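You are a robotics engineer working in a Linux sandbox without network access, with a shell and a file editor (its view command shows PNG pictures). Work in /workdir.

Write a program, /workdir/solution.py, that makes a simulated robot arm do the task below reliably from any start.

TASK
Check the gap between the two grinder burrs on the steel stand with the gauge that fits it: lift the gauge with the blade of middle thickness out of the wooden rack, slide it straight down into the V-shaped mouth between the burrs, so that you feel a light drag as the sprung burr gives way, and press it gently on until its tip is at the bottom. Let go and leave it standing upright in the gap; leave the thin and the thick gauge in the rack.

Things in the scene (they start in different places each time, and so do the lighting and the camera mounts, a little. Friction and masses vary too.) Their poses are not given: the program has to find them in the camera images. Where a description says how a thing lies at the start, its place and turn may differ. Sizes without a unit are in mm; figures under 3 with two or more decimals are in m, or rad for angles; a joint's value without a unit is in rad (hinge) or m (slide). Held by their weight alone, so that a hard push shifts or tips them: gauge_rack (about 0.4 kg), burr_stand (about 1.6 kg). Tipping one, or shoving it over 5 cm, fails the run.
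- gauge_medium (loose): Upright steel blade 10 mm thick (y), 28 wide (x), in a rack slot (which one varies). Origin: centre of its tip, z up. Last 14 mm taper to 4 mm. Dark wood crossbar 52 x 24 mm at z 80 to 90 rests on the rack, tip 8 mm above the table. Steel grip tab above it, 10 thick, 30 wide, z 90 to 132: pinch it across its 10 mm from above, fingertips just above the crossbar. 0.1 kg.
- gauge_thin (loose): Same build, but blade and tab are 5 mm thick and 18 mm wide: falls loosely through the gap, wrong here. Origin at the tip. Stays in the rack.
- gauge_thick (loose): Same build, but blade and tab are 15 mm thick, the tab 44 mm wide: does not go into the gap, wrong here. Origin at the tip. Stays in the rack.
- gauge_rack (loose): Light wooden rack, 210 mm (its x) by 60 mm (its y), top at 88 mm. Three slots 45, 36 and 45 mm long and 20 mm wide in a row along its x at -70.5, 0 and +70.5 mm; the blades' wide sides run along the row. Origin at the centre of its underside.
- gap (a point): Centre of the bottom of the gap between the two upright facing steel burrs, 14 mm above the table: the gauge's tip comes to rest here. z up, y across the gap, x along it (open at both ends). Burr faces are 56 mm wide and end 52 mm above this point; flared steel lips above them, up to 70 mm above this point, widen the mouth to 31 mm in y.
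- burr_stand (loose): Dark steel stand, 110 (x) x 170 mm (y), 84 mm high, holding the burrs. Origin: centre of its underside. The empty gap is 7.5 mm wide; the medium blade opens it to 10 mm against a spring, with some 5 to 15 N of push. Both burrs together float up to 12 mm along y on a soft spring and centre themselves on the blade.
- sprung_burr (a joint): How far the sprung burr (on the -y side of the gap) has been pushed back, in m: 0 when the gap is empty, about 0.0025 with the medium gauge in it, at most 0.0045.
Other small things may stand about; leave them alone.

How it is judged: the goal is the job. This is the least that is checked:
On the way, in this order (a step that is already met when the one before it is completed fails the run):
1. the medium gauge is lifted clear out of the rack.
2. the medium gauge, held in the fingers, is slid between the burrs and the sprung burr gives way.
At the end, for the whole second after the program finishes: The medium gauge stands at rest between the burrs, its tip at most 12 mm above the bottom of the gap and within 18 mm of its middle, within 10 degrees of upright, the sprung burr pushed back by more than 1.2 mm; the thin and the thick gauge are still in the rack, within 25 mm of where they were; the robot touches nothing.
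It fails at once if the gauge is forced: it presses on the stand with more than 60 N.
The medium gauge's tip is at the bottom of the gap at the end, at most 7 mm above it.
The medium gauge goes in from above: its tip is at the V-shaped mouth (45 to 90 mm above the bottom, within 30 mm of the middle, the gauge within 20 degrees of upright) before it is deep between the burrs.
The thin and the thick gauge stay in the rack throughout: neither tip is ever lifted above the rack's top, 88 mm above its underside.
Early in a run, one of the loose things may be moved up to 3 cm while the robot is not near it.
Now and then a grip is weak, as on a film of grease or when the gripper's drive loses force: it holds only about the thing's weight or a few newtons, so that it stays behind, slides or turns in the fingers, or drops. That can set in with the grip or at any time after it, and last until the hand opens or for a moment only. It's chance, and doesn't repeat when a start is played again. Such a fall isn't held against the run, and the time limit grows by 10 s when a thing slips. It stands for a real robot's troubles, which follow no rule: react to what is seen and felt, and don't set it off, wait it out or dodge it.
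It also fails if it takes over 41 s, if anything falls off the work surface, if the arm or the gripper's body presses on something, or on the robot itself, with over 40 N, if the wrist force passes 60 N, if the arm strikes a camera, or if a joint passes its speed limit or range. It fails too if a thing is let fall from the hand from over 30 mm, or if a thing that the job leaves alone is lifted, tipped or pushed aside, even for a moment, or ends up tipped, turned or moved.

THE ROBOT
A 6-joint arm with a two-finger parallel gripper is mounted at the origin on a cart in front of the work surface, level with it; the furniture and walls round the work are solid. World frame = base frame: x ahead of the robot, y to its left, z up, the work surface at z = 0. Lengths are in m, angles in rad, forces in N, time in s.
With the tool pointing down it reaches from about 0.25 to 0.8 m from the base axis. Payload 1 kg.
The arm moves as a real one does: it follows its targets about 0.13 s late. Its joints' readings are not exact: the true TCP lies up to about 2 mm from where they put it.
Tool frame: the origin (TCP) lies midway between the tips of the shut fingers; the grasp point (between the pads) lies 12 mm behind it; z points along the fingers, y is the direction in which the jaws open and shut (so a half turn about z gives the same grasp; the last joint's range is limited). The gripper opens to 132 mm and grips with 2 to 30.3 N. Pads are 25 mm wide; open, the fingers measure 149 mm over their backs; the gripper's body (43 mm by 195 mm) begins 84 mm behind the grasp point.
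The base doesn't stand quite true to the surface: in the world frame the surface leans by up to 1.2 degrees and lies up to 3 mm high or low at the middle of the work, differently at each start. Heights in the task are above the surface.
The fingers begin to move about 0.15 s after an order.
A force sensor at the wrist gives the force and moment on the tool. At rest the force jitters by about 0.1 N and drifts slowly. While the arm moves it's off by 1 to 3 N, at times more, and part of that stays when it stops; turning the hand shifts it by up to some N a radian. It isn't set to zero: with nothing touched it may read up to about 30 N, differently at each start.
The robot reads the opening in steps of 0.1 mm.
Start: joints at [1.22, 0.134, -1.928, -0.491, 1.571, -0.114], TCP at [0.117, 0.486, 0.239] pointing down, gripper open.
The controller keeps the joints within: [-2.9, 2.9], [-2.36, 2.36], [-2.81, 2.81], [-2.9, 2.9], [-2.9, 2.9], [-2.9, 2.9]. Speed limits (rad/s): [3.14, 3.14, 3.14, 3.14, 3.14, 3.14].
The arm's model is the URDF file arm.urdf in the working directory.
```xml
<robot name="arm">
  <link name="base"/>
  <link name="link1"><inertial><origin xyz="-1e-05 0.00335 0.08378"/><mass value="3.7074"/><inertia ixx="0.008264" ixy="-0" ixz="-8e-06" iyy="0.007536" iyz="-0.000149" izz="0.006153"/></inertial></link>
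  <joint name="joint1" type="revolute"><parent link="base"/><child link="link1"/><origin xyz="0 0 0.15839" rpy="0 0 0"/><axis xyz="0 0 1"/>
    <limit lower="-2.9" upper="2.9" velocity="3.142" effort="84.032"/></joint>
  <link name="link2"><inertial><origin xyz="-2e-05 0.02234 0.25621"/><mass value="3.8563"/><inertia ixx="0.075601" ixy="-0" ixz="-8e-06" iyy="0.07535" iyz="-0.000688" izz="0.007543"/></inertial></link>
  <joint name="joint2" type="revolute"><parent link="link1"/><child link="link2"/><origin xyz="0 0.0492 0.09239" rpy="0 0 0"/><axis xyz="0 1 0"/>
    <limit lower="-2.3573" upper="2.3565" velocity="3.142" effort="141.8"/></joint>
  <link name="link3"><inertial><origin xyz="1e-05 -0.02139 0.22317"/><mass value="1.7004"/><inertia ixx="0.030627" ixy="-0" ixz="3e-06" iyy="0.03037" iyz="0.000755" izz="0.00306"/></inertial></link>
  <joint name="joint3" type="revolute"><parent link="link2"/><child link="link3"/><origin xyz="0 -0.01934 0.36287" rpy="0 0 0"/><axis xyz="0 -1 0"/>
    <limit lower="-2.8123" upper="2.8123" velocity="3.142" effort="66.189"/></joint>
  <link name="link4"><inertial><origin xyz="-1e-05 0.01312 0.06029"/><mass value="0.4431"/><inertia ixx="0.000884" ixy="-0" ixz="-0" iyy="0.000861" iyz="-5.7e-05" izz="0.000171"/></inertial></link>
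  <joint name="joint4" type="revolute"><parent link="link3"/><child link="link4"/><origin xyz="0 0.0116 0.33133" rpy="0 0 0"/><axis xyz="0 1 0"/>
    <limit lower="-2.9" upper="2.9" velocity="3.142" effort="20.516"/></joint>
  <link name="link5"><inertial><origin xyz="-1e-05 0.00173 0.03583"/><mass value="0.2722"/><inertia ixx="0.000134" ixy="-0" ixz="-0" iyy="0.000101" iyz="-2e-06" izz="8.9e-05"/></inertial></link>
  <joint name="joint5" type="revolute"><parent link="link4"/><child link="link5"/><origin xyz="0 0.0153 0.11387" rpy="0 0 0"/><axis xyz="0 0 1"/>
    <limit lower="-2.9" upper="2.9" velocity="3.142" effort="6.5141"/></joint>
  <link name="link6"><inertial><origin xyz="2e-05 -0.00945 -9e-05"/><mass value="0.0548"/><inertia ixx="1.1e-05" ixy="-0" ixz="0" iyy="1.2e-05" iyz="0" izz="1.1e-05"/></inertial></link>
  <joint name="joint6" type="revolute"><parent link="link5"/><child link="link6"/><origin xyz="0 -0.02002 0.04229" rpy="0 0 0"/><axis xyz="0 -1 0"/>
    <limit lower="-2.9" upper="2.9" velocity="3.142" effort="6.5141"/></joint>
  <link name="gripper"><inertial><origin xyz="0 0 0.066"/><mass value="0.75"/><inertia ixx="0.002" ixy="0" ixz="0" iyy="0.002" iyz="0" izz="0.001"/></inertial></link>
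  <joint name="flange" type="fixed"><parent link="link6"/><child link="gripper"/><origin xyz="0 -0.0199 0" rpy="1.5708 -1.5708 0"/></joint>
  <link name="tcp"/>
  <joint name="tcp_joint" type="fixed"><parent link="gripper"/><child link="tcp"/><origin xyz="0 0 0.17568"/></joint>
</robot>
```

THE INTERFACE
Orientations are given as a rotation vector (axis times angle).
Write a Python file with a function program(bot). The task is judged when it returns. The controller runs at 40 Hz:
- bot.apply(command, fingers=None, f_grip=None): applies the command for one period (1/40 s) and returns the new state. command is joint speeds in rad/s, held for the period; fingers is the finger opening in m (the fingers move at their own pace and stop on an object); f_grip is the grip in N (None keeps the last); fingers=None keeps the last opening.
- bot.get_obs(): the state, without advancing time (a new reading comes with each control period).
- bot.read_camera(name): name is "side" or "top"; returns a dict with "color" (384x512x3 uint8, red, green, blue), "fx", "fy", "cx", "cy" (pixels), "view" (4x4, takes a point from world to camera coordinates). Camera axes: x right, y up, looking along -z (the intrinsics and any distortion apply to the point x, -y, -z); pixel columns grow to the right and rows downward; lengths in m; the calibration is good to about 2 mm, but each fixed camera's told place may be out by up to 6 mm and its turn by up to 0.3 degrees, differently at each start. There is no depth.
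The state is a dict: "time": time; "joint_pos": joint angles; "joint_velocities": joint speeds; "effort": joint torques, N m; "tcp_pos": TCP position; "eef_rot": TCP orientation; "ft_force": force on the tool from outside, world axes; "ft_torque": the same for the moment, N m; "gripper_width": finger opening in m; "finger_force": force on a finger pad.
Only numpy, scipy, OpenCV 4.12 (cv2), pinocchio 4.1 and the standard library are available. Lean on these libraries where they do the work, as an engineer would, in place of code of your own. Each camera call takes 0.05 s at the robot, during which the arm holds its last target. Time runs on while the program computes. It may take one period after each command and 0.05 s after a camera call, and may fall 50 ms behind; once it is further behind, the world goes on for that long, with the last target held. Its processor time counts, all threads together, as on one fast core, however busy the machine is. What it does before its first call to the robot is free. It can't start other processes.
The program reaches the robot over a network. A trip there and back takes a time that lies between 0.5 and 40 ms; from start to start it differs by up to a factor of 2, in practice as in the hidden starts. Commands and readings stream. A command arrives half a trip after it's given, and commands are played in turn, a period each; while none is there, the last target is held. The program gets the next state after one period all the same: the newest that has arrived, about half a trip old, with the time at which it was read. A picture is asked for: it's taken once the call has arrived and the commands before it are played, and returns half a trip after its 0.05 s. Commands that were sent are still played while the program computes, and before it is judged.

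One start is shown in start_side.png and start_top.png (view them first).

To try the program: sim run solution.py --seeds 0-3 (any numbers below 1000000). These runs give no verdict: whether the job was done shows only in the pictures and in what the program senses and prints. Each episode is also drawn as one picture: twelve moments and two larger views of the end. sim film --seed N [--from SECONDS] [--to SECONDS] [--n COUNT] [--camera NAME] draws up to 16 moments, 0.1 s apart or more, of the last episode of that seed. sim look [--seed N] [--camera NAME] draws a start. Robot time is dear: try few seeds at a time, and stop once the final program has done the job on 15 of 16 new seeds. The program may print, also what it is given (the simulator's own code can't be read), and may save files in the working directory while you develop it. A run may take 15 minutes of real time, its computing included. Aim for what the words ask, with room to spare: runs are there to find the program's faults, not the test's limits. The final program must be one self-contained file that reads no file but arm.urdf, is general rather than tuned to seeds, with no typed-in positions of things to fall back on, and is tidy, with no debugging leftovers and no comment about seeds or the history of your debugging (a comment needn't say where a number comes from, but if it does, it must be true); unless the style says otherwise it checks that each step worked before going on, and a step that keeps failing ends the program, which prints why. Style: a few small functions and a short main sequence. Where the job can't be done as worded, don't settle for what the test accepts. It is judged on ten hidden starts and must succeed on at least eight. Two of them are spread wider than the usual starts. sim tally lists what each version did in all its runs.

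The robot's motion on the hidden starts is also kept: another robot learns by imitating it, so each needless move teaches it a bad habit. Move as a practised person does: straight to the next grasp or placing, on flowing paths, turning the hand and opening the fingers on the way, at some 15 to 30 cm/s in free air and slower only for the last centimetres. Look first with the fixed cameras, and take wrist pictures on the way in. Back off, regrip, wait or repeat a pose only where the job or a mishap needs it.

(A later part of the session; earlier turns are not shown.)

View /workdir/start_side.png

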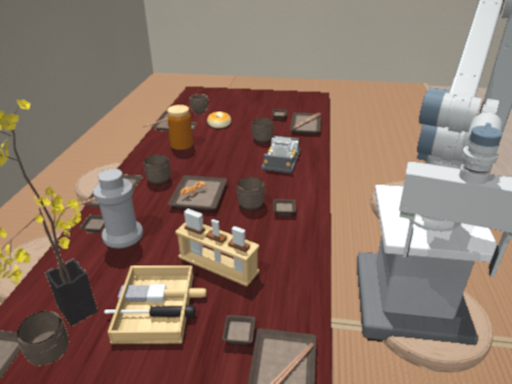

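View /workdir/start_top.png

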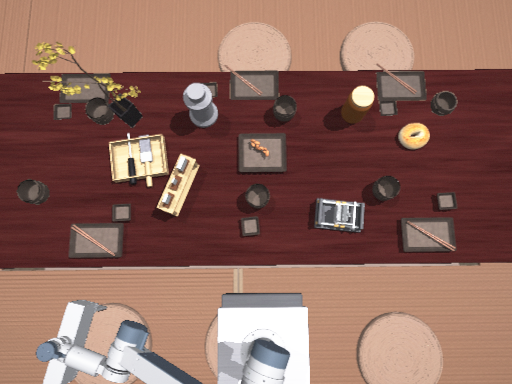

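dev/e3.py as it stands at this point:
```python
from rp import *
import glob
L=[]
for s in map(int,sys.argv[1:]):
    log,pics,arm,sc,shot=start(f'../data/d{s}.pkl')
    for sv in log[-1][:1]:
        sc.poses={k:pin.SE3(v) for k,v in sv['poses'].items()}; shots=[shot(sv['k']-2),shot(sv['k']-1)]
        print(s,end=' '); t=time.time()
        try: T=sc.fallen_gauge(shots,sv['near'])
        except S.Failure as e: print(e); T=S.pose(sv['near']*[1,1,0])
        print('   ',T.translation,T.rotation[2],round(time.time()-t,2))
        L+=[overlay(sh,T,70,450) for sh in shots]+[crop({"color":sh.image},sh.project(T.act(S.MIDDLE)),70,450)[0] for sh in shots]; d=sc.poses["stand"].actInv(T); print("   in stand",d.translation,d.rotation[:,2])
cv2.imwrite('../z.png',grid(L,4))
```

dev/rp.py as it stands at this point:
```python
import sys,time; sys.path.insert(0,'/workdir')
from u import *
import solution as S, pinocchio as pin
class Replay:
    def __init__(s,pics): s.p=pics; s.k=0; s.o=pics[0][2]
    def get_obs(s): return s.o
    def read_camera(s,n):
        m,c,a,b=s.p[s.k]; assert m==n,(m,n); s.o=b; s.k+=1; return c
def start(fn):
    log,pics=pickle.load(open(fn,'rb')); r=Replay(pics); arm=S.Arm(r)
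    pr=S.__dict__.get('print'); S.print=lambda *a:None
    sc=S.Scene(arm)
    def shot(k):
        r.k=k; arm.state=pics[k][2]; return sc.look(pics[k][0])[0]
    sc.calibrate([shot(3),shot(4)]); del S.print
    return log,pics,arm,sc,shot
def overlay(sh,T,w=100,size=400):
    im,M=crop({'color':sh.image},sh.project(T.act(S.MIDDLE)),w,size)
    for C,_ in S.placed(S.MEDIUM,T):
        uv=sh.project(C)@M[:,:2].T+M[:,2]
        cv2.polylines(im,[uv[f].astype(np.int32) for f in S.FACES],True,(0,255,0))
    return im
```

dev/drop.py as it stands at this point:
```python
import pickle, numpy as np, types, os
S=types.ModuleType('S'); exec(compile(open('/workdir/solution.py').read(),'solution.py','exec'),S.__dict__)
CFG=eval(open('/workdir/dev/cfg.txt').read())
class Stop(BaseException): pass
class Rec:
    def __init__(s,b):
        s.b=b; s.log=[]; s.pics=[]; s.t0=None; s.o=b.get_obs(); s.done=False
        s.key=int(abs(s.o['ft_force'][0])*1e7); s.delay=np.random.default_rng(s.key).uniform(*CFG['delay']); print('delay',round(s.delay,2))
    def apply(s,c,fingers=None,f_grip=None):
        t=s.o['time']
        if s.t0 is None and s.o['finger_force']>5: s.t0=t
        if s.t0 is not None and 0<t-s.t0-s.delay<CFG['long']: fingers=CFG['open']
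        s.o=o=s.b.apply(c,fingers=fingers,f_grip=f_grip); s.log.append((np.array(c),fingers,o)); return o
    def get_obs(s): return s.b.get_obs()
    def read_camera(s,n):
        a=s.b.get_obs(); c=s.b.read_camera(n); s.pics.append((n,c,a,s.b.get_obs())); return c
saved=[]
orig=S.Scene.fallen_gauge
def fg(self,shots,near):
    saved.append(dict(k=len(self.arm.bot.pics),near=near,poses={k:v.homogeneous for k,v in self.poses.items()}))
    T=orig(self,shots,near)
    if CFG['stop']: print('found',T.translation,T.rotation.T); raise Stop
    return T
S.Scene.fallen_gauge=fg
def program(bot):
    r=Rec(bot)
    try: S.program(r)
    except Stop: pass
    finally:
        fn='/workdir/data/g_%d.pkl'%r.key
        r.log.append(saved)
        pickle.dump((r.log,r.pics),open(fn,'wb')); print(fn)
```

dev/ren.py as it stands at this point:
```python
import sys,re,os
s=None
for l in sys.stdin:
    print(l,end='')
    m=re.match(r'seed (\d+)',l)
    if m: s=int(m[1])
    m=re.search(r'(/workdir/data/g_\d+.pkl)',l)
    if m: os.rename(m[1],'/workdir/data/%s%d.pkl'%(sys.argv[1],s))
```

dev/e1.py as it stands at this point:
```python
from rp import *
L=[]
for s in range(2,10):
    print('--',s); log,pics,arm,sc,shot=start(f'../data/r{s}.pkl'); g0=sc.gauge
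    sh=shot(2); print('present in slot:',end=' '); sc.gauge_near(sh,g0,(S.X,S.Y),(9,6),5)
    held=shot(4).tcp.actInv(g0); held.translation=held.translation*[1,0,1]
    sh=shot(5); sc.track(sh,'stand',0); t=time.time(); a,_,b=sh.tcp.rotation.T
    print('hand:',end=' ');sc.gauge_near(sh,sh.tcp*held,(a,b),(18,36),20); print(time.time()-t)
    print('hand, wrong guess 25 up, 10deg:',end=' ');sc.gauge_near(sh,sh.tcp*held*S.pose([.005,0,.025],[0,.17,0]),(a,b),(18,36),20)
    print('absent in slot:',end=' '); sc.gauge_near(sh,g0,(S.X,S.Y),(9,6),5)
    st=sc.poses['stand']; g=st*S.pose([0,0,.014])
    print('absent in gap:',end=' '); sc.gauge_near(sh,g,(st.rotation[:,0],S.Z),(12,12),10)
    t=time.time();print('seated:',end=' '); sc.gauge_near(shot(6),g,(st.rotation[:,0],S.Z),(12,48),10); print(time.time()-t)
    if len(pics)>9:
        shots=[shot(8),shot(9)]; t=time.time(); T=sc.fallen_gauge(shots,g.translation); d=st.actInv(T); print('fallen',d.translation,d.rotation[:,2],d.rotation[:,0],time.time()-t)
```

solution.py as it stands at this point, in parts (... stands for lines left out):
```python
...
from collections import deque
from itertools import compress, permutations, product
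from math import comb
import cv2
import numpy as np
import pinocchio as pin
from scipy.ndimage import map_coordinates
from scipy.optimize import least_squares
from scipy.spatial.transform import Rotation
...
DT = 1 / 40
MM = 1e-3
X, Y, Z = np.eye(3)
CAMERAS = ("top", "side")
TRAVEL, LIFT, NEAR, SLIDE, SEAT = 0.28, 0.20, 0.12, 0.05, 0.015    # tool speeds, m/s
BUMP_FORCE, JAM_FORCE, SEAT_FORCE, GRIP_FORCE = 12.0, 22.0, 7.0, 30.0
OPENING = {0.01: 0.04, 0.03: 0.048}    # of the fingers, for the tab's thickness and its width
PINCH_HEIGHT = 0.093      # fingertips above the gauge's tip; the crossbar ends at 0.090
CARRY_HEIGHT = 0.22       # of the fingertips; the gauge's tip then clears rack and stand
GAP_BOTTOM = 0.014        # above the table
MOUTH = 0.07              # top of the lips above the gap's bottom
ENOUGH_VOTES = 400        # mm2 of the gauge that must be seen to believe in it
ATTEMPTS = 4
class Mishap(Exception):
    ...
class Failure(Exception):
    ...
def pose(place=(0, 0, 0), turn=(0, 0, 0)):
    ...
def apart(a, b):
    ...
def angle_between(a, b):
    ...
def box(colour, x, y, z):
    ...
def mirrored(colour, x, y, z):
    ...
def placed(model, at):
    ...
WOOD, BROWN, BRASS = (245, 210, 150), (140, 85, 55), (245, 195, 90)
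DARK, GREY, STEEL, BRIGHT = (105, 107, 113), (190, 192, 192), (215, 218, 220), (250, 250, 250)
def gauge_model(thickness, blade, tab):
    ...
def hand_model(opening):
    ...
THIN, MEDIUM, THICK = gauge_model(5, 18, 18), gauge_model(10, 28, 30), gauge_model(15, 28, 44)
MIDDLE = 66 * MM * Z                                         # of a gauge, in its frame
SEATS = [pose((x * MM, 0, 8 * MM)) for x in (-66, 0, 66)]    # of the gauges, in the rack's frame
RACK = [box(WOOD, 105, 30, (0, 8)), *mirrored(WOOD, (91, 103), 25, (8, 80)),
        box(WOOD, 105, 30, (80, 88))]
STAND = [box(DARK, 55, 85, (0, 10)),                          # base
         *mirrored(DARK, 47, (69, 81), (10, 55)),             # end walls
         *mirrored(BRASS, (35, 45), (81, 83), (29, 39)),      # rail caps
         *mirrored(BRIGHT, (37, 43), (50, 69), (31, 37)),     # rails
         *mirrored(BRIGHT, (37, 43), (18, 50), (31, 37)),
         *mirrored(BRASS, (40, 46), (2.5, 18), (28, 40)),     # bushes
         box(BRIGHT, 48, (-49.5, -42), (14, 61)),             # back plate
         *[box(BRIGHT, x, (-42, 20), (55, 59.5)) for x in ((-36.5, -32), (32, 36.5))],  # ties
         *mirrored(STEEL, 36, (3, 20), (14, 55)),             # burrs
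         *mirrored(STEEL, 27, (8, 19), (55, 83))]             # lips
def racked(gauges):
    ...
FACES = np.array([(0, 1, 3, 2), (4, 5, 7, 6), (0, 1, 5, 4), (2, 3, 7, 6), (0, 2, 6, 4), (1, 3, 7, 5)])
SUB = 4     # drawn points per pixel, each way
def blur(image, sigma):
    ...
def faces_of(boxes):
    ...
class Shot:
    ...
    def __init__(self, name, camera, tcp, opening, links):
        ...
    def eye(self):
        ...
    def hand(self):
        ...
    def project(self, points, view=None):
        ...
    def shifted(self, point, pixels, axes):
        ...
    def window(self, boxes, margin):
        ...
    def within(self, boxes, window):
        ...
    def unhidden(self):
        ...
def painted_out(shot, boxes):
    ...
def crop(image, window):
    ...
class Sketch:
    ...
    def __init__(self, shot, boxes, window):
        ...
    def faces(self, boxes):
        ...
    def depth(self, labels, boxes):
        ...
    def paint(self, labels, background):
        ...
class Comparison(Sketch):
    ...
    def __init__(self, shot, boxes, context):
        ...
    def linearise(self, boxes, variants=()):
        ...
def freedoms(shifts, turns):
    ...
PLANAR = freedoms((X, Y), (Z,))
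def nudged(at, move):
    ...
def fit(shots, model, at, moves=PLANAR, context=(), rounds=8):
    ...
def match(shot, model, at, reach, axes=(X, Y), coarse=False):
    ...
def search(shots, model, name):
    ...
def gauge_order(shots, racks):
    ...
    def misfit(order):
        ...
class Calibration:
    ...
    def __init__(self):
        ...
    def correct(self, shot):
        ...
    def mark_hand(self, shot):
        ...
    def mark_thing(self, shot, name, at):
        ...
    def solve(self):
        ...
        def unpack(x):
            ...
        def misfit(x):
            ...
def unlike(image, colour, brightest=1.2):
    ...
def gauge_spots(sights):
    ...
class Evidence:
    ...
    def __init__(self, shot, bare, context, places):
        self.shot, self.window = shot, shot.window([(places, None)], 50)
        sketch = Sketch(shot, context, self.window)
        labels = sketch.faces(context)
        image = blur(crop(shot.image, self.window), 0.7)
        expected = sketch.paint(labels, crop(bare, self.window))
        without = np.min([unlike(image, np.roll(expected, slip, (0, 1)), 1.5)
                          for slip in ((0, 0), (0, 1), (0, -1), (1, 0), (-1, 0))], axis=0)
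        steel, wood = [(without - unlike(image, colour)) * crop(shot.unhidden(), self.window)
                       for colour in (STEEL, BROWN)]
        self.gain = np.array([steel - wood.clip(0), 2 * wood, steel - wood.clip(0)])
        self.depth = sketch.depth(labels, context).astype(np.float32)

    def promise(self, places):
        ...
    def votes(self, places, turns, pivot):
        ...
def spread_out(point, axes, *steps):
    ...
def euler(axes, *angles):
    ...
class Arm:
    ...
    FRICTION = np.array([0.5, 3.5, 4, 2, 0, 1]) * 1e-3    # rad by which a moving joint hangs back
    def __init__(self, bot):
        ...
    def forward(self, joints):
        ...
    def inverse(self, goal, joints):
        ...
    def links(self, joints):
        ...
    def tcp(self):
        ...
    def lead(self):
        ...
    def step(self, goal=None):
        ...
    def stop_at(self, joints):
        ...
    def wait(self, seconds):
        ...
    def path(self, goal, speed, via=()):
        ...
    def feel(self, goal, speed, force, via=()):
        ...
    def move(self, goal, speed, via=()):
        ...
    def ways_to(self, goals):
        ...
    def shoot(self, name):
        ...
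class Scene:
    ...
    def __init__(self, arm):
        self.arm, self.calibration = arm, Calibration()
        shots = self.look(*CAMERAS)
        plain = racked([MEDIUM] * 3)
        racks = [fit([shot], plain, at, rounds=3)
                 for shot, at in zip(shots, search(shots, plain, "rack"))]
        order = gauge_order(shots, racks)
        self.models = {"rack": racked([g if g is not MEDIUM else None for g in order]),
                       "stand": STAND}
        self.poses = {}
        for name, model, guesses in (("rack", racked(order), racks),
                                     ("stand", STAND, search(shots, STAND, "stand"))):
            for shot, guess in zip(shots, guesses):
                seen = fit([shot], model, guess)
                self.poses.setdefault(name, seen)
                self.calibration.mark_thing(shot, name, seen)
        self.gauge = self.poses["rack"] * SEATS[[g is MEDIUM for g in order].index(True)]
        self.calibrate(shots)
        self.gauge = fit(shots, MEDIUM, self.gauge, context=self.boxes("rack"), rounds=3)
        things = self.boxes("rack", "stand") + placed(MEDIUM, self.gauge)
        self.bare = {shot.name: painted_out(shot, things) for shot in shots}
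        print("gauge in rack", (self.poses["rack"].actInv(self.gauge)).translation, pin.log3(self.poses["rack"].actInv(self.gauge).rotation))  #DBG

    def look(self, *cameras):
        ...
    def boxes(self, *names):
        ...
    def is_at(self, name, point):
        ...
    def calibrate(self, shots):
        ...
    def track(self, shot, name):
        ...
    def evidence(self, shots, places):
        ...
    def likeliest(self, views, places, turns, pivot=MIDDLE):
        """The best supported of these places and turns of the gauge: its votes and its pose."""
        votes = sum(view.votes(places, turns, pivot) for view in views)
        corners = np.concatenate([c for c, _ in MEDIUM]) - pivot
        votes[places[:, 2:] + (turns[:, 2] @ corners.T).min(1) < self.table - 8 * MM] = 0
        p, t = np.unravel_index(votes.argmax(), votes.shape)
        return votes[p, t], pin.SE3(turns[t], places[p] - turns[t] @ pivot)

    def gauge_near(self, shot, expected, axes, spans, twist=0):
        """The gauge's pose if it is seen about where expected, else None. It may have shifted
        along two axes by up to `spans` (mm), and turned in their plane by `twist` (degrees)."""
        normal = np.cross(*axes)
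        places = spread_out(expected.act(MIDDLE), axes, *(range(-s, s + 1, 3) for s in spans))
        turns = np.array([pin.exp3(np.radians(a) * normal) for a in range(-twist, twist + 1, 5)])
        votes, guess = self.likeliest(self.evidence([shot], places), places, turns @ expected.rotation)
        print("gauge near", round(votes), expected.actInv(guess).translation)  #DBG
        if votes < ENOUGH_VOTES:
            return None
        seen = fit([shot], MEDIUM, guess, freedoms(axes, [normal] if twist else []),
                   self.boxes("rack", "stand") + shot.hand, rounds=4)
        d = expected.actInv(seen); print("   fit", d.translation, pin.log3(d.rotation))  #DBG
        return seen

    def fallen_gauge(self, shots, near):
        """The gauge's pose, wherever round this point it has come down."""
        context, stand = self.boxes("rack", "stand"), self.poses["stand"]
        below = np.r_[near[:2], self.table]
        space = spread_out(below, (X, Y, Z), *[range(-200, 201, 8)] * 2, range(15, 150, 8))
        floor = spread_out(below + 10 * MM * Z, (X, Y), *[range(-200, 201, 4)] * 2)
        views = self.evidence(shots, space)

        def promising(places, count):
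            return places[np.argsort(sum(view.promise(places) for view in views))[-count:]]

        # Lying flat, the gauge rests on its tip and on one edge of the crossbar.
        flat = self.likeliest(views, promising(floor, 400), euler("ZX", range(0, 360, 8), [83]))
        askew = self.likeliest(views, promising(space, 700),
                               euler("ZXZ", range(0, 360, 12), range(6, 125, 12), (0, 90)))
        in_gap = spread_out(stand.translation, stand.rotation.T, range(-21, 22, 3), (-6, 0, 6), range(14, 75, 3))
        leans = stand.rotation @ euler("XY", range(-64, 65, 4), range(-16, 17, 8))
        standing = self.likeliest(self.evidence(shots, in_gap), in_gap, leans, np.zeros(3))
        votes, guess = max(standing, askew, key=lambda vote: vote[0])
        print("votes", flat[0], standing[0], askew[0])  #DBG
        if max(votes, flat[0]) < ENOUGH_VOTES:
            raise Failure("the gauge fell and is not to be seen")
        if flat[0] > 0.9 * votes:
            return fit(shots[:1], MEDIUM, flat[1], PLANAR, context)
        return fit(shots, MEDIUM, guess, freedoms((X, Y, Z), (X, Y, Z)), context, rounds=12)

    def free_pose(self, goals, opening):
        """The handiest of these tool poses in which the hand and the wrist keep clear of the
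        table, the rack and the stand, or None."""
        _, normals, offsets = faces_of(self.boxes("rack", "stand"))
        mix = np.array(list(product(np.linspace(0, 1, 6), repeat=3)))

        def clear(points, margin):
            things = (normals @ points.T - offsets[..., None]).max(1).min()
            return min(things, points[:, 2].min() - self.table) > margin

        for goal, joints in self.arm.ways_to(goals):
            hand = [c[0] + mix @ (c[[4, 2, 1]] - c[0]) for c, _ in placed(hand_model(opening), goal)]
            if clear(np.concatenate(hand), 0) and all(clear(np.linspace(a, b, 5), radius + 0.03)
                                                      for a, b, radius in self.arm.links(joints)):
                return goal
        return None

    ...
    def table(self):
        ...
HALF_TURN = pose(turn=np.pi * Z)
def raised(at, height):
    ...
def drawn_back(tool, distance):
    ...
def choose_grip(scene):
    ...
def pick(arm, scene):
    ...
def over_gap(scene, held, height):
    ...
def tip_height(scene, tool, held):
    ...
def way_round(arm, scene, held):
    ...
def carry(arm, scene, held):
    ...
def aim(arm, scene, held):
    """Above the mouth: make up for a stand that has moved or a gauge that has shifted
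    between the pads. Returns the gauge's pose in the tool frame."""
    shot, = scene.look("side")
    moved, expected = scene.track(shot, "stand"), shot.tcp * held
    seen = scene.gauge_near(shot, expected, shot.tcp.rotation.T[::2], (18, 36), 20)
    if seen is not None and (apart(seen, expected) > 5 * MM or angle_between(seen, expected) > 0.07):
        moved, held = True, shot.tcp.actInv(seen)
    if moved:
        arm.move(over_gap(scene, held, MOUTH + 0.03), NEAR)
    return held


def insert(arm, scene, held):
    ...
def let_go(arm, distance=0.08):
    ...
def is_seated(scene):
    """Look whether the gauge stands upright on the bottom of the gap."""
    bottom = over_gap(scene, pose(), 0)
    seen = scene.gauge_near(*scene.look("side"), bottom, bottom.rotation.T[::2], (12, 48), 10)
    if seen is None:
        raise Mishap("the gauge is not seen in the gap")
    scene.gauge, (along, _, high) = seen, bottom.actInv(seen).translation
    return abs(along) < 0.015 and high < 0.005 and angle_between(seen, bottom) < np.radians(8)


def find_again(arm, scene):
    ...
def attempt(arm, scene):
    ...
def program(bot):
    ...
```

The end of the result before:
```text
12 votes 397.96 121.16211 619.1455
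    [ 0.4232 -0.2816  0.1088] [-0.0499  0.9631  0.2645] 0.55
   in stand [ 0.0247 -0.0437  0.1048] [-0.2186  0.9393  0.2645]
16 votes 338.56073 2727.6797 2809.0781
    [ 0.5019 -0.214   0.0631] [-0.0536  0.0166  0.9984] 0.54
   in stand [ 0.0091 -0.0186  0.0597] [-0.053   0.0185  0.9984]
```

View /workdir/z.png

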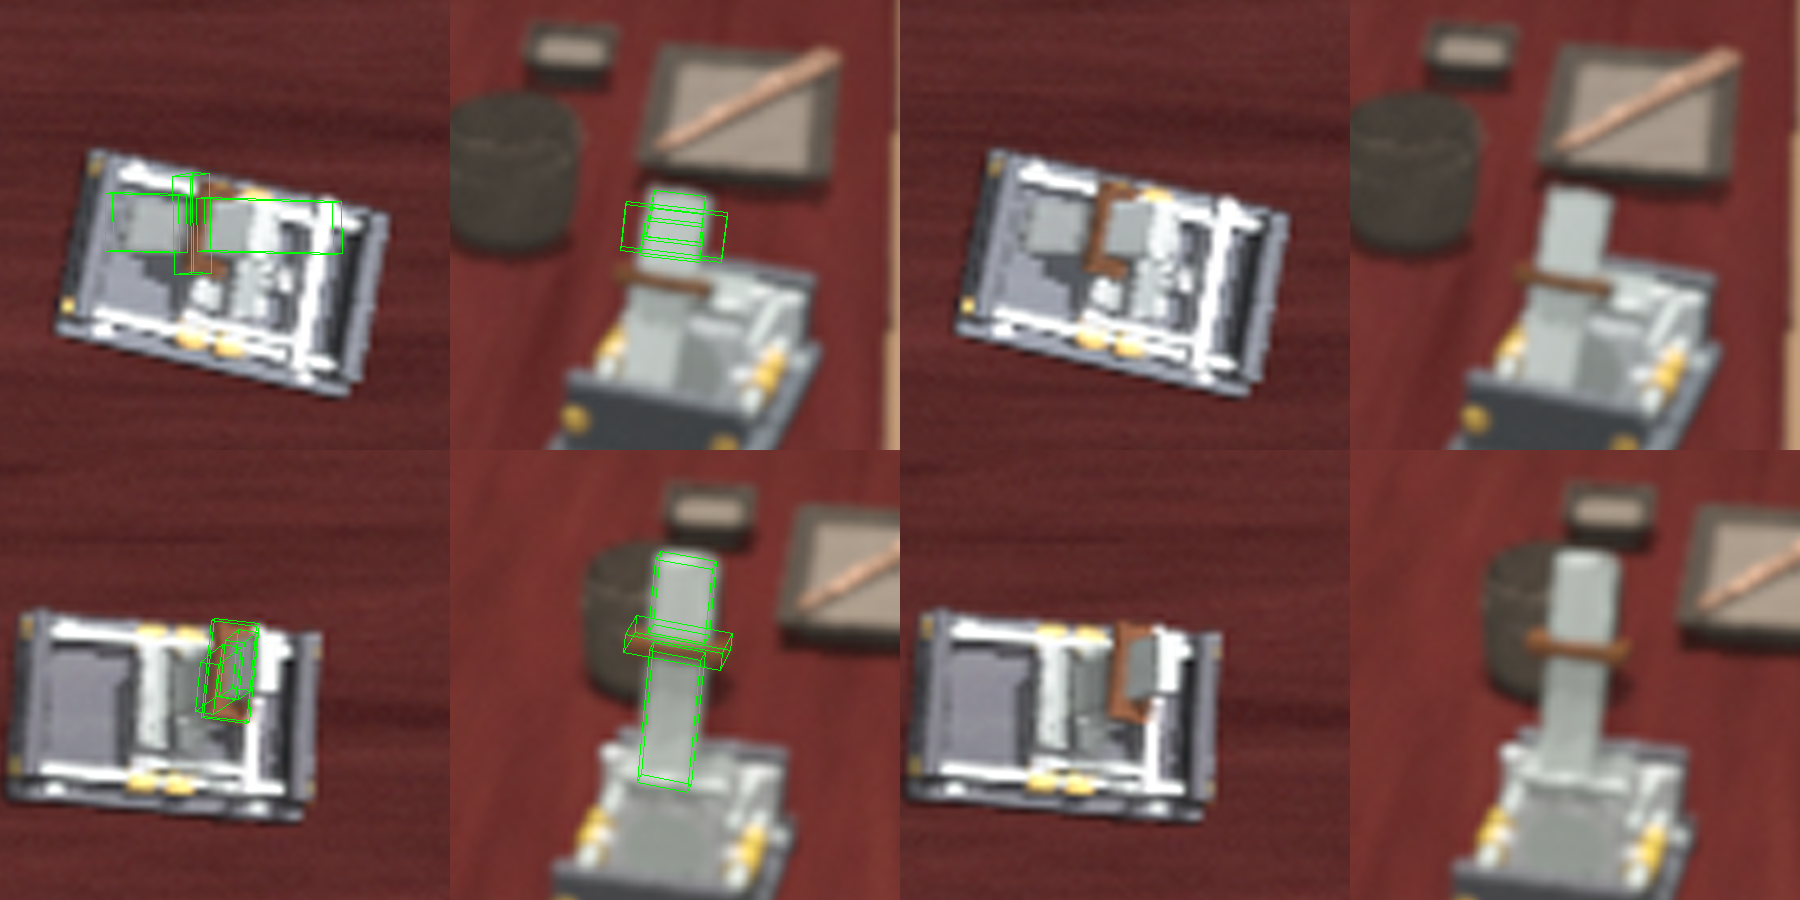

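```bash
cd /workdir; python - <<'E'
s=open('solution.py').read()
def sub(a,b,new):
    global s
    i=s.index(a); j=s.index(b,i) if b else len(s); s=s[:i]+new+s[j:]
def rep(a,b):
    global s
    assert a in s,a; s=s.replace(a,b)
rep("(0, 90)))\n        in_gap","(0, 90)), 0.09 * Z)\n        in_gap")
sub("        votes, guess = max(standing","    def free_pose",'''        print("votes", flat[0], standing[0], askew[0])  #DBG
        # The two poses in which the gauge is known to rest get the benefit of the doubt.
        votes, guess = max(flat, standing, (0.85 * askew[0], askew[1]), key=lambda vote: vote[0])
        if votes < ENOUGH_VOTES:
            raise Failure("the gauge fell and is not to be seen")
        if guess is flat[1]:
            return fit(shots[:1], MEDIUM, guess, PLANAR, context)
        return fit(shots, MEDIUM, guess, freedoms((X, Y, Z), (X, Y, Z)), context, rounds=12)

''')
open('solution.py','w').write(s)
E
cd dev; OMP_NUM_THREADS=1 python e3.py 10 11 13 14 15 17 18 12 16;
```

```text
10 votes -1577.7585 -2887.288 1291.4805
    [0.5549 0.3287 0.0131] [-0.0025 -0.0031  1.    ] 0.61
   in stand [-0.1013  0.637   0.0124] [0.0002 0.004  1.    ]
11 votes 4466.5083 -3256.9192 3937.6265
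    [0.5127 0.1557 0.0005] [0.     0.9925 0.1219] 0.61
   in stand [0.0234 0.2835 0.0016] [-0.1443 -0.982   0.1219]
13 votes 2750.9824 1050.7096 3829.4731
    [ 0.6669 -0.155  -0.0045] [0.0207 0.5876 0.8089] 0.63
   in stand [-0.007   0.132  -0.0036] [-0.1158 -0.5764  0.8089]
14 votes 2114.186 -2706.03 3146.6538
    [ 0.4956 -0.107   0.0141] [ 0.9862 -0.0505  0.1579] 0.74
   in stand [0.0863 0.1944 0.013 ] [-0.6932 -0.7032  0.1579]
15 votes 5830.75 -3166.799 5604.239
    [0.3871 0.1324 0.002 ] [0.     0.9925 0.1219] 0.66
   in stand [-0.1586  0.1815  0.0036] [ 0.7393 -0.6622  0.1219]
17 votes 4332.629 -2760.8726 4010.1978
    [ 0.5882 -0.0465  0.0053] [0.     0.9925 0.1219] 0.67
   in stand [-0.0543  0.2409  0.0046] [-0.5105 -0.8512  0.1219]
18 votes -1908.7085 881.76117 698.475
    [ 0.4733 -0.0572  0.0163] [-0.0383 -0.004   0.9993] 0.81
   in stand [-0.008   0.0018  0.0133] [0.0384 0.0035 0.9993]
12 votes 397.96 121.16211 417.51172
the gauge fell and is not to be seen
    [ 0.4095 -0.2287  0.    ] [0. 0. 1.] 0.64
   in stand [ 0.001   0.0055 -0.004 ] [0. 0. 1.]
16 votes 338.56073 2727.6797 2459.9817
    [ 0.5009 -0.1907  0.063 ] [-0.0074  0.2581  0.9661] 0.91
   in stand [0.0059 0.0044 0.0596] [-0.0132 -0.2578  0.9661]
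```

```bash
cd /workdir/dev; cat > e4.py <<'E'
from rp import *
log,pics,arm,sc,shot=start(f'../data/d12.pkl'); sv=log[-1][0]
sc.poses={k:pin.SE3(v) for k,v in sv['poses'].items()}; shots=[shot(sv['k']-2),shot(sv['k']-1)]
st=sc.poses['stand']; P=S.spread_out(st.act(np.array([.018,.012,.088])),np.eye(3),*[range(-14,15,2)]*3)
V=sc.evidence(shots,P); R=st.rotation@S.euler('XZ',range(20,50,3),range(-10,11,5))
v,T=sc.likeliest(V,P,R,.09*S.Z); print(v,st.actInv(T),[w.votes(T.act(.09*S.Z)[None],T.rotation[None],.09*S.Z) for w in V])
L=[]
for sh,e in zip(shots,V):
    L+=[cv2.resize(a.clip(0,255).astype(np.uint8)[...,::-1],(450,450),interpolation=cv2.INTER_NEAREST) for a in [S.crop(sh.image,e.window)]+[np.dstack([a*127+127]*3) for a in e.gain[:2]]]+[overlay(sh,T,70,450)]
cv2.imwrite('../z.png',grid(L,4))
E
python e4.py
```

View /workdir/z.png

```text
818.20996   R =
  0.984808   0.173648          0
 -0.159844    0.90652  -0.390731
-0.0678497   0.384795   0.920505
  p = 0.0105558 0.0538429 0.0111546
 [array([[127.5896]], dtype=float32), array([[601.9788]], dtype=float32)]
```

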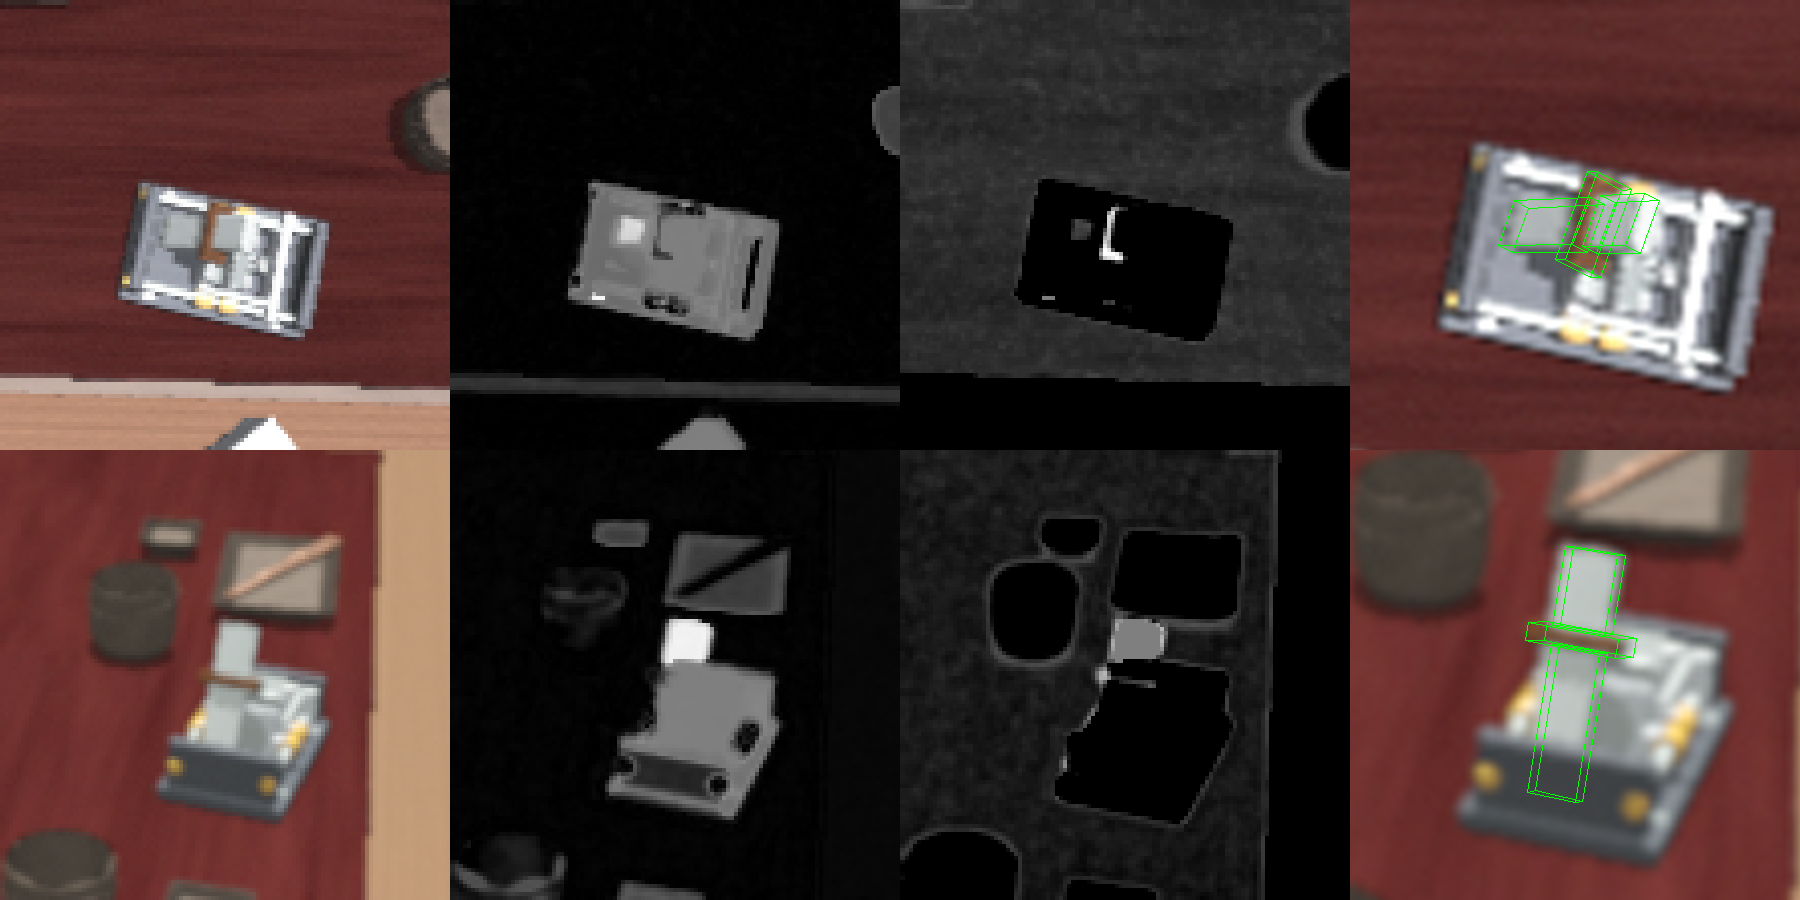

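```bash
cd /workdir; python - <<'E'
s=open('solution.py').read()
a="        self.gain = np.array([steel - wood.clip(0), 2 * wood, steel - wood.clip(0)])\n"
assert a in s
s=s.replace(a,"""        steel -= wood.clip(0)
        wood = cv2.dilate(wood, np.ones((3, 3)))    # the crossbar is only a pixel or two thick
        self.gain = np.array([steel, wood + wood.clip(0), steel])
""")
open('solution.py','w').write(s)
E
cd dev; OMP_NUM_THREADS=1 python e3.py 10 11 13 14 15 17 18 12 16; sed -i "s/sc.track(sh,'stand',0)/sc.track(sh,'stand')/; s/(9,6),5)/(9,6))/g" e1.py;  OMP_NUM_THREADS=1 python e1.py | grep -v -e track -e '^0\.' | paste -sd' ' | sed 's/ -- /\n-- /g; s/ \(hand\|absent\|seated\|votes\|fallen\)/\n\1/g'
```

```text
10 votes -1290.5251 -1663.2322 2204.4514
    [0.5543 0.33   0.0136] [-0.0026  0.005   1.    ] 0.7
   in stand [-0.1022  0.6381  0.0129] [ 0.005  -0.0025  1.    ]
11 votes 5030.826 -1870.5625 4470.206
    [0.5131 0.1554 0.0005] [0.     0.9925 0.1219] 0.7
   in stand [0.0239 0.2834 0.0016] [-0.1493 -0.9813  0.1219]
13 votes 2840.2788 2084.1328 4745.639
    [ 0.6673 -0.1553 -0.0048] [0.0177 0.5867 0.8096] 0.96
   in stand [-0.0065  0.1318 -0.0039] [-0.1194 -0.5747  0.8096]
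14 votes 2803.5613 -1621.9888 3935.7075
    [ 0.4956 -0.107   0.0141] [ 0.9862 -0.0505  0.1579] 0.46
   in stand [0.0863 0.1944 0.013 ] [-0.6932 -0.7032  0.1579]
15 votes 6381.146 -1537.9521 6114.005
    [0.3871 0.1324 0.002 ] [0.     0.9925 0.1219] 0.76
   in stand [-0.1586  0.1815  0.0036] [ 0.7393 -0.6622  0.1219]
17 votes 5014.939 -1411.8584 4755.244
    [ 0.5883 -0.0464  0.0053] [0.     0.9925 0.1219] 0.66
   in stand [-0.0542  0.2411  0.0046] [-0.5108 -0.851   0.1219]
18 votes -1561.8239 2019.047 2108.107
    [ 0.4752 -0.0577  0.016 ] [-0.0217 -0.0041  0.9998] 0.78
   in stand [-0.0061  0.0018  0.0131] [0.0218 0.0038 0.9998]
12 votes 450.30548 1437.2908 1641.9604
    [ 0.4283 -0.2416  0.0594] [ 0.1904 -0.5285  0.8273] 0.53
   in stand [ 0.0219 -0.0035  0.0554] [-0.2014  0.5244  0.8273]
16 votes 620.9391 3770.3044 3316.5415
    [ 0.5007 -0.1912  0.0629] [-0.0063  0.253   0.9674] 0.52
   in stand [0.0057 0.0039 0.0595] [-0.0102 -0.2529  0.9674]
-- 2 present in slot: gauge near 2260 [0. 0. 0.]    fit [ 0.     -0.0003  0.    ] [ 0. -0.  0.]    fit [0.0145 0.0133 0.    ] -0.003013238314398774
hand: gauge near 2553 [ 0.003  0.    -0.003]    fit [ 0.0026  0.     -0.0028] [ 0.     -0.0067 -0.    ]
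hand, wrong guess 25 up, 10deg: gauge near 2559 [ 0.0013  0.     -0.0282]    fit [ 0.0019  0.     -0.0278] [ 0.     -0.1812 -0.0001]
absent in slot: gauge near -1955 [-0.0089 -0.0016  0.    ]
absent in gap: gauge near 540 [ 0.0005 -0.      0.01  ]    fit [0.0019 0.     0.009 ] [0.     0.1764 0.    ]
seated: gauge near 1141 [ 0.0148  0.     -0.0027]    fit [ 0.0049  0.     -0.0037] [ 0.     -0.0131  0.    ]
votes 46.71585 1937.0339 2079.664
fallen [0.     0.0011 0.0119] [ 0.0311 -0.0286  0.9991] [ 0.9994  0.0146 -0.0307] 0.8821361064910889
-- 3 present in slot: gauge near 2416 [0. 0. 0.]    fit [-0.      0.0001  0.    ] [ 0. -0.  0.]    fit [ 0.02   -0.0098  0.    ] -0.007066761627740696
hand: gauge near 2186 [0.003 0.    0.   ]    fit [ 0.0021 -0.      0.0031] [ 0.     -0.0194 -0.    ]
hand, wrong guess 25 up, 10deg: gauge near 2127 [ 0.0003  0.     -0.0222]    fit [ 0.0007  0.     -0.0221] [ 0.    -0.189 -0.   ]
absent in slot: gauge near -1736 [-0.0035 -0.0057  0.    ]
absent in gap: gauge near 450 [0.012 0.    0.012]    fit [0.0129 0.     0.0126] [0.    0.002 0.   ]
seated: gauge near 1110 [-0.0175  0.      0.001 ]    fit [-0.0106  0.      0.0004] [-0.      0.1137  0.    ]
votes -63.176838 2238.501 2180.5208
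fallen [0.0005 0.0016 0.0148] [0.0024 0.0019 1.    ] [ 0.9999  0.017  -0.0024] 0.7769780158996582
-- 4 present in slot: gauge near 2153 [ 0.0004 -0.003  -0.    ]    fit [-0.0003 -0.0016 -0.    ] [ 0.  0. -0.]    fit [ 0.0187 -0.0089  0.    ] 0.013220227663278317
hand: gauge near 2010 [ 0.003  0.    -0.003]    fit [ 0.0005  0.     -0.0007] [0.     0.0166 0.    ]
hand, wrong guess 25 up, 10deg: gauge near 2027 [ 0.0013  0.0001 -0.0282]    fit [-0.0002  0.     -0.0261] [ 0.     -0.155  -0.0003]
absent in slot: gauge near -2381 [-0.0021 -0.0064 -0.    ]
absent in gap: gauge near 733 [-0.0005  0.      0.013 ]    fit [-0.0103  0.      0.0133] [-0.     -0.1345  0.    ]
seated: gauge near 1224 [0.003 0.    0.   ]    fit [0.0051 0.     0.0002] [-0.     -0.0208  0.    ]
votes 437.96704 2453.5825 2403.4785
fallen [-0.0008  0.0021  0.0134] [ 0.0156 -0.01    0.9998] [ 0.9999 -0.0049 -0.0156] 0.6267657279968262
-- 5 present in slot: gauge near 2573 [-0.0012  0.0028 -0.    ]    fit [-0.0017  0.0002 -0.    ] [0. 0. 0.]
hand: gauge near 2424 [ 0.003  0.    -0.003]    fit [ 0.0019  0.     -0.0016] [ 0.     -0.0045 -0.    ]
hand, wrong guess 25 up, 10deg: gauge near 2432 [ 0.0008  0.     -0.0252]    fit [ 0.0014  0.     -0.0265] [ 0.0002 -0.1784 -0.0002]
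absent in slot: gauge near -1029 [-0.0079  0.0032 -0.    ]
absent in gap: gauge near 978 [0.003 0.    0.009]    fit [ 0.002  -0.      0.0109] [-0.     -0.0014  0.    ]
seated: gauge near 1386 [ 0.003  0.    -0.003]    fit [ 0.0052 -0.     -0.0016] [-0.     -0.0274  0.    ]
votes 286.11676 2184.705 2294.99
fallen [0.0012 0.0035 0.0133] [-0.0087 -0.0121  0.9999] [0.9997 0.0226 0.009 ] 0.864154577255249
-- 6 present in slot: gauge near 2356 [-0.0004 -0.003   0.    ]    fit [ 0.0002 -0.0017  0.    ] [ 0. -0.  0.]    fit [ 0.0233 -0.002   0.    ] -0.0006266840009394357
hand: gauge near 2473 [0.003 0.    0.   ]    fit [-0.0005 -0.      0.0016] [-0.      0.0151  0.    ]
hand, wrong guess 25 up, 10deg: gauge near 2452 [-0.0021  0.     -0.0257]    fit [-0.002   0.     -0.0239] [ 0.     -0.1543 -0.0001]
absent in slot: gauge near -2121 [-0.0098 -0.0046  0.    ]
absent in gap: gauge near 311 [-0.0005  0.      0.013 ]
seated: gauge near 1121 [ 0.003 -0.    -0.003]    fit [-0.0017 -0.     -0.    ] [-0.     0.038 -0.   ]
-- 7 present in slot: gauge near 2621 [ 0.003  0.    -0.   ]    fit [-0.0008  0.0008 -0.    ] [ 0.  0. -0.]    fit [-0.0136 -0.0046  0.    ] 0.00028533841358127166
hand: gauge near 986 [0.006 0.    0.   ]    fit [ 0.003   0.     -0.0011] [-0.      0.0002  0.    ]
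hand, wrong guess 25 up, 10deg: gauge near 937 [ 0.0037  0.     -0.0247]    fit [ 0.0024  0.     -0.0259] [ 0.0001 -0.1751 -0.0001]
absent in slot: gauge near -2182 [-0.009   0.0059 -0.    ]
absent in gap: gauge near 192 [ 0.0005 -0.      0.01  ]
seated: gauge near 924 [-0.0088 -0.      0.0003]    fit [-0.0023 -0.      0.0002] [-0.      0.0441 -0.    ]
votes 224.00522 2259.7705 2346.1182
fallen [-0.001   0.0031  0.0127] [ 0.0246 -0.0413  0.9988] [ 0.9997  0.0008 -0.0246] 0.8366274833679199
-- 8 present in slot: gauge near 1815 [ 0.  0. -0.]    fit [-0.0014 -0.0007 -0.    ] [ 0.  0. -0.]    fit [ 0.0169 -0.0011  0.    ] 0.0015103789342747044
hand: gauge near 1746 [ 0.003 -0.    -0.003]    fit [ 0.0002  0.     -0.001 ] [0.     0.0049 0.    ]
hand, wrong guess 25 up, 10deg: gauge near 1705 [ 0.0018  0.     -0.0311]    fit [-0.0003  0.     -0.0265] [-0.0007 -0.1662 -0.0003]
absent in slot: gauge near -1865 [-0.0023 -0.0082 -0.    ]
absent in gap: gauge near 521 [-0.0028  0.      0.0123]    fit [0.0026 0.     0.012 ] [0.     0.0398 0.    ]
seated: gauge near 1408 [ 0.0088  0.     -0.0057]    fit [ 0.0032 -0.     -0.0038] [-0.    -0.028  0.   ]
votes 540.0876 2802.6987 3024.6245
fallen [-0.002   0.0074  0.0132] [ 0.0166 -0.0222  0.9996] [ 0.9998 -0.0086 -0.0168] 0.9731290340423584
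-- 9 present in slot: gauge near 2302 [0. 0. 0.]    fit [0.0001 0.0001 0.    ] [0. 0. 0.]    fit [0.0194 0.0068 0.    ] 0.014204130036266473
hand: gauge near 2172 [-0.0028  0.      0.0002]    fit [ 0.0006 -0.     -0.0005] [ 0.     0.028 -0.   ]
hand, wrong guess 25 up, 10deg: gauge near 2198 [-0.005  -0.     -0.0259]    fit [ 0.0001 -0.     -0.0259] [-0.     -0.1465  0.    ]
absent in slot: gauge near -1462 [ 0.0062 -0.0058  0.    ]
absent in gap: gauge near 630 [ 0.0062 -0.      0.0123]    fit [ 0.0078 -0.      0.0128] [ 0.      0.0892 -0.    ]
seated: gauge near 1175 [-0.0088  0.      0.0033]    fit [-0.0052  0.      0.0005] [ 0.      0.0598 -0.    ]
votes -18.248178 2202.4958 2261.3735
fallen [-0.0067 -0.0004  0.0142] [0.0639 0.0212 0.9977] [ 0.9966 -0.0543 -0.0627] 0.9800560474395752
```

```bash
cd /workdir; python - <<'E'
s=open('solution.py').read()
def rep(a,b):
    global s
    assert a in s,a; s=s.replace(a,b)
rep("0.85 * askew[0]","0.9 * askew[0]")
rep("spans, twist=0):","spans, twists=()):")
rep('''along two axes by up to `spans` (mm), and turned in their plane by `twist` (degrees)."""''','''along two axes by up to `spans` (mm), and turned in their plane to near one of `twists`."""''')
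rep("np.radians(a) * normal) for a in range(-twist, twist + 1, 5)])","np.radians(a) * normal) for a in twists or [0]])")
rep("[normal] if twist else []),\n                   self.boxes(\"rack\", \"stand\") + shot.hand, rounds=4)","[normal] if twists else []),\n                   self.boxes(\"rack\", \"stand\") + shot.hand, rounds=5)")
rep("(18, 36), 20)","(18, 36), range(-20, 21, 5))")
rep("(12, 48), 10)","(15, 48), [0])")
open('solution.py','w').write(s)
E
echo "dict(delay=(.5,2.5),long=.3,open=.012,stop=False)" > dev/cfg.txt
cat > dev/f.sh <<'E'
grep -v -e drawn -e printed -e pkl -e '^ *hand ' -e '^ *cal ' -e '^ *rack \[' -e '^ *stand \[' -e 'gauge in rack'
E
sim run dev/drop.py --seeds 13-17 | python dev/ren.py d | sh dev/f.sh; sim tally | tail -5
```

```text
seed 13: ran (19.8 s, 0.96 s of it while the program computed)
  peaks (forces smoothed over 0.04 s; joint_speed as a share of its limit): {'wrist_N': 8.57, 'joint_speed': 0.49}
    delay 2.07
    grip option 0.0 0.01 0.0 True
    track rack side 0.67 [0. 0. 0.]
    grip 3.675 0.009855000000000001 29.989849627017975 [ 0.0003  0.0003 -0.0001]
    track stand top 0.91 [-0.0044 -0.0289  0.    ]
       fit [-0.0056 -0.0273  0.    ] -0.0020586669360968322
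    At 6.3 s the gauge slipped out of the fingers; looking for it again.
    track rack side 0.8 [0. 0. 0.]
    gauge near -2352 [-0.0084 -0.0045  0.    ]
    track rack top 0.91 [0. 0. 0.]
    track stand top 0.91 [0. 0. 0.]
    votes 5922.6274 -1803.4424 5527.7114
    found [ 0.6882 -0.1265  0.0023] [0.     0.9925 0.1219]
    grip option 0.94 0.03 55.0 True
    grip 11.6667 0.0297 30.021551549434662 [-0.0005 -0.0009  0.0008]
    track stand top 0.88 [0. 0. 0.]
    track stand side 0.97 [0. 0. 0.]
    gauge near 2737 [-0.     -0.0049 -0.0034]
       fit [-0.     -0.0069 -0.0044] [-0.0155  0.     -0.    ]
    stopped 17.4667 True -0.002689335212718731
    gauge near 926 [-0.003 -0.     0.   ]
       fit [ 0.0032 -0.     -0.0023] [ 0.     -0.0366 -0.    ]
    Done: the medium gauge stands on the bottom of the gap.
seed 14: ran (9.02 s, 0.94 s of it while the program computed)
  peaks (forces smoothed over 0.04 s; joint_speed as a share of its limit): {'wrist_N': 2.55, 'joint_speed': 0.31}
    delay 1.47
    grip option 0.0 0.01 0.0 True
    track rack side 0.69 [0. 0. 0.]
    grip 3.6083 0.009855000000000001 29.940964579582214 [-0.0012  0.0014  0.0023]
    track stand top 0.9 [ 0.0214 -0.0046  0.    ]
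       fit [ 0.0212 -0.0052  0.    ] 0.0032893988458057733
    At 5.6 s the gauge slipped out of the fingers; looking for it again.
    track rack side 0.83 [0. 0. 0.]
    gauge near -1644 [-0.0013 -0.0059  0.    ]
    track rack top 0.97 [0. 0. 0.]
    track stand top 0.82 [0. 0. 0.]
    votes 5995.91 -1466.1913 5318.7637
    found [ 0.4809 -0.0986  0.0028] [0.     0.9925 0.1219]
    grip option 0.94 0.03 55.0 False
    grip option 1.01 0.03 68.0 False
    grip option 1.04 0.03 40.0 False
    Stopped: the hand cannot get at the gauge.
seed 15: ran (16.92 s, 1.0 s of it while the program computed)
  peaks (forces smoothed over 0.04 s; joint_speed as a share of its limit): {'wrist_N': 13.55, 'joint_speed': 0.47}
    delay 0.96
    grip option 0.0 0.01 0.0 True
    track rack side 0.67 [0. 0. 0.]
    grip 3.6333 0.009855000000000001 29.935162961483 [-0.0004  0.0007  0.002 ]
    track stand top 0.89 [0.0181 0.0174 0.    ]
       fit [0.0195 0.0162 0.    ] 0.004520553983995961
    At 5.1 s the gauge slipped out of the fingers; looking for it again.
    track rack side 0.78 [0. 0. 0.]
    gauge near -2393 [-0.0083 -0.0069  0.    ]
    track rack top 0.94 [0. 0. 0.]
    track stand top 0.89 [0. 0. 0.]
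    votes 4416.4946 -1536.5427 3507.059
    found [ 0.2613 -0.0769  0.0021] [0.     0.9925 0.1219]
    grip option 0.94 0.03 55.0 True
    grip 9.3667 0.029565 29.981948733329773 [-0.0005 -0.0001  0.0012]
    track stand top 0.53 [-0.0001 -0.0071  0.    ]
       fit [ 0.0002 -0.0019  0.    ] -0.013305681548757631
    track stand side 0.76 [0. 0. 0.]
    gauge near 3187 [ 0.      0.0082 -0.0015]
       fit [0.     0.0043 0.0025] [ 0.003 -0.    -0.   ]
    stopped 14.65 True -0.0018856815824421572
    gauge near 1964 [ 0.003  0.    -0.003]
       fit [ 0.0044  0.     -0.0007] [ 0.     -0.0219 -0.    ]
    Done: the medium gauge stands on the bottom of the gap.
seed 16: ran (14.05 s, 0.95 s of it while the program computed)
  peaks (forces smoothed over 0.04 s; joint_speed as a share of its limit): {'wrist_N': 8.88, 'joint_speed': 0.26}
    delay 1.98
    grip option 0.0 0.01 0.0 True
    track rack side 0.72 [0. 0. 0.]
    grip 3.45 0.009855000000000001 29.965656101703644 [-0.0002 -0.0005  0.0023]
    track stand top 0.88 [-0.0075 -0.0181  0.    ]
       fit [-0.0071 -0.0174  0.    ] -0.001426815594617666
    track stand side 0.93 [0. 0. 0.]
    gauge near 2006 [-0.    -0.    -0.003]
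       fit [-0.0001  0.     -0.0004] [0.     0.0161 0.    ]
    At 6.0 s the gauge slipped out of the fingers; looking for it again.
    track rack side 0.86 [0. 0. 0.]
    gauge near -1835 [-0.0058  0.0091  0.    ]
    track rack top 0.96 [0. 0. 0.]
    track stand top 0.81 [0. 0. 0.]
    votes 182.93927 3502.5056 3433.217
    found [ 0.4976 -0.1899  0.0473] [0.0151 0.0266 0.9995]
    grip option 0.0 0.01 0.0 True
    grip 10.7667 0.00999 30.002968597691506 [-0.0007 -0.0013  0.0016]
    stopped 11.7917 True 0.0018086349453079308
    gauge near 1327 [0.003 0.    0.003]
       fit [0.002 0.    0.002] [-0.     -0.0019 -0.    ]
    Done: the medium gauge stands on the bottom of the gap.
seed 17: ran (17.88 s, 0.91 s of it while the program computed)
  peaks (forces smoothed over 0.04 s; joint_speed as a share of its limit): {'wrist_N': 8.36, 'joint_speed': 0.47}
    delay 1.37
    grip option 0.0 0.01 0.0 True
    track rack side 0.71 [0. 0. 0.]
    grip 3.6083 0.009855000000000001 29.99887615442276 [0.0007 0.     0.0011]
    track stand top 0.89 [-0.0004 -0.018   0.    ]
       fit [ 0.0001 -0.0171  0.    ] 0.005223401725020577
    At 5.5 s the gauge slipped out of the fingers; looking for it again.
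    track rack side 0.84 [0. 0. 0.]
    gauge near -2114 [ 0.0045 -0.005  -0.    ]
    track rack top 0.95 [0. 0. 0.]
    track stand top 0.88 [0. 0. 0.]
    votes 4264.882 -1405.6128 4433.4883
    found [ 0.5846 -0.0186  0.0053] [0.     0.9925 0.1219]
    grip option 0.94 0.03 55.0 True
    grip 10.5417 0.02943 30.087116360664368 [-0.0005  0.      0.0012]
    track stand top 0.45 [-0.0431  0.06    0.    ]
    track stand side 0.95 [0. 0. 0.]
    gauge near 3009 [0.     0.0033 0.003 ]
       fit [-0.      0.0002 -0.0001] [ 0.0268  0.     -0.    ]
    stopped 15.575 True -0.0018927387562899817
    gauge near 533 [-0.003  0.    -0.   ]
       fit [ 0.     -0.      0.0009] [-0.     -0.0073  0.    ]
    Done: the medium gauge stands on the bottom of the gap.
5 run
version 2, dev/grab.py: 16 runs, on seeds 0-15; peak wrist force 0 N, highest fall 0 mm, largest shift of a thing to be left alone 0 mm
version 3, dev/hover.py: 4 runs, on seeds 0-3; peak wrist force 1 N, highest fall 0 mm, largest shift of a thing to be left alone 0 mm
version 4, dev/wrap.py: 10 runs, on seeds 0-9; peak wrist force 28 N, highest fall 2 mm, largest shift of a thing to be left alone 23 mm
version 5, dev/drop.py: 15 runs, on seeds 10-19; peak wrist force 20 N, highest fall 203 mm, largest shift of a thing to be left alone 24 mm
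The program as it stands hasn't run.
```

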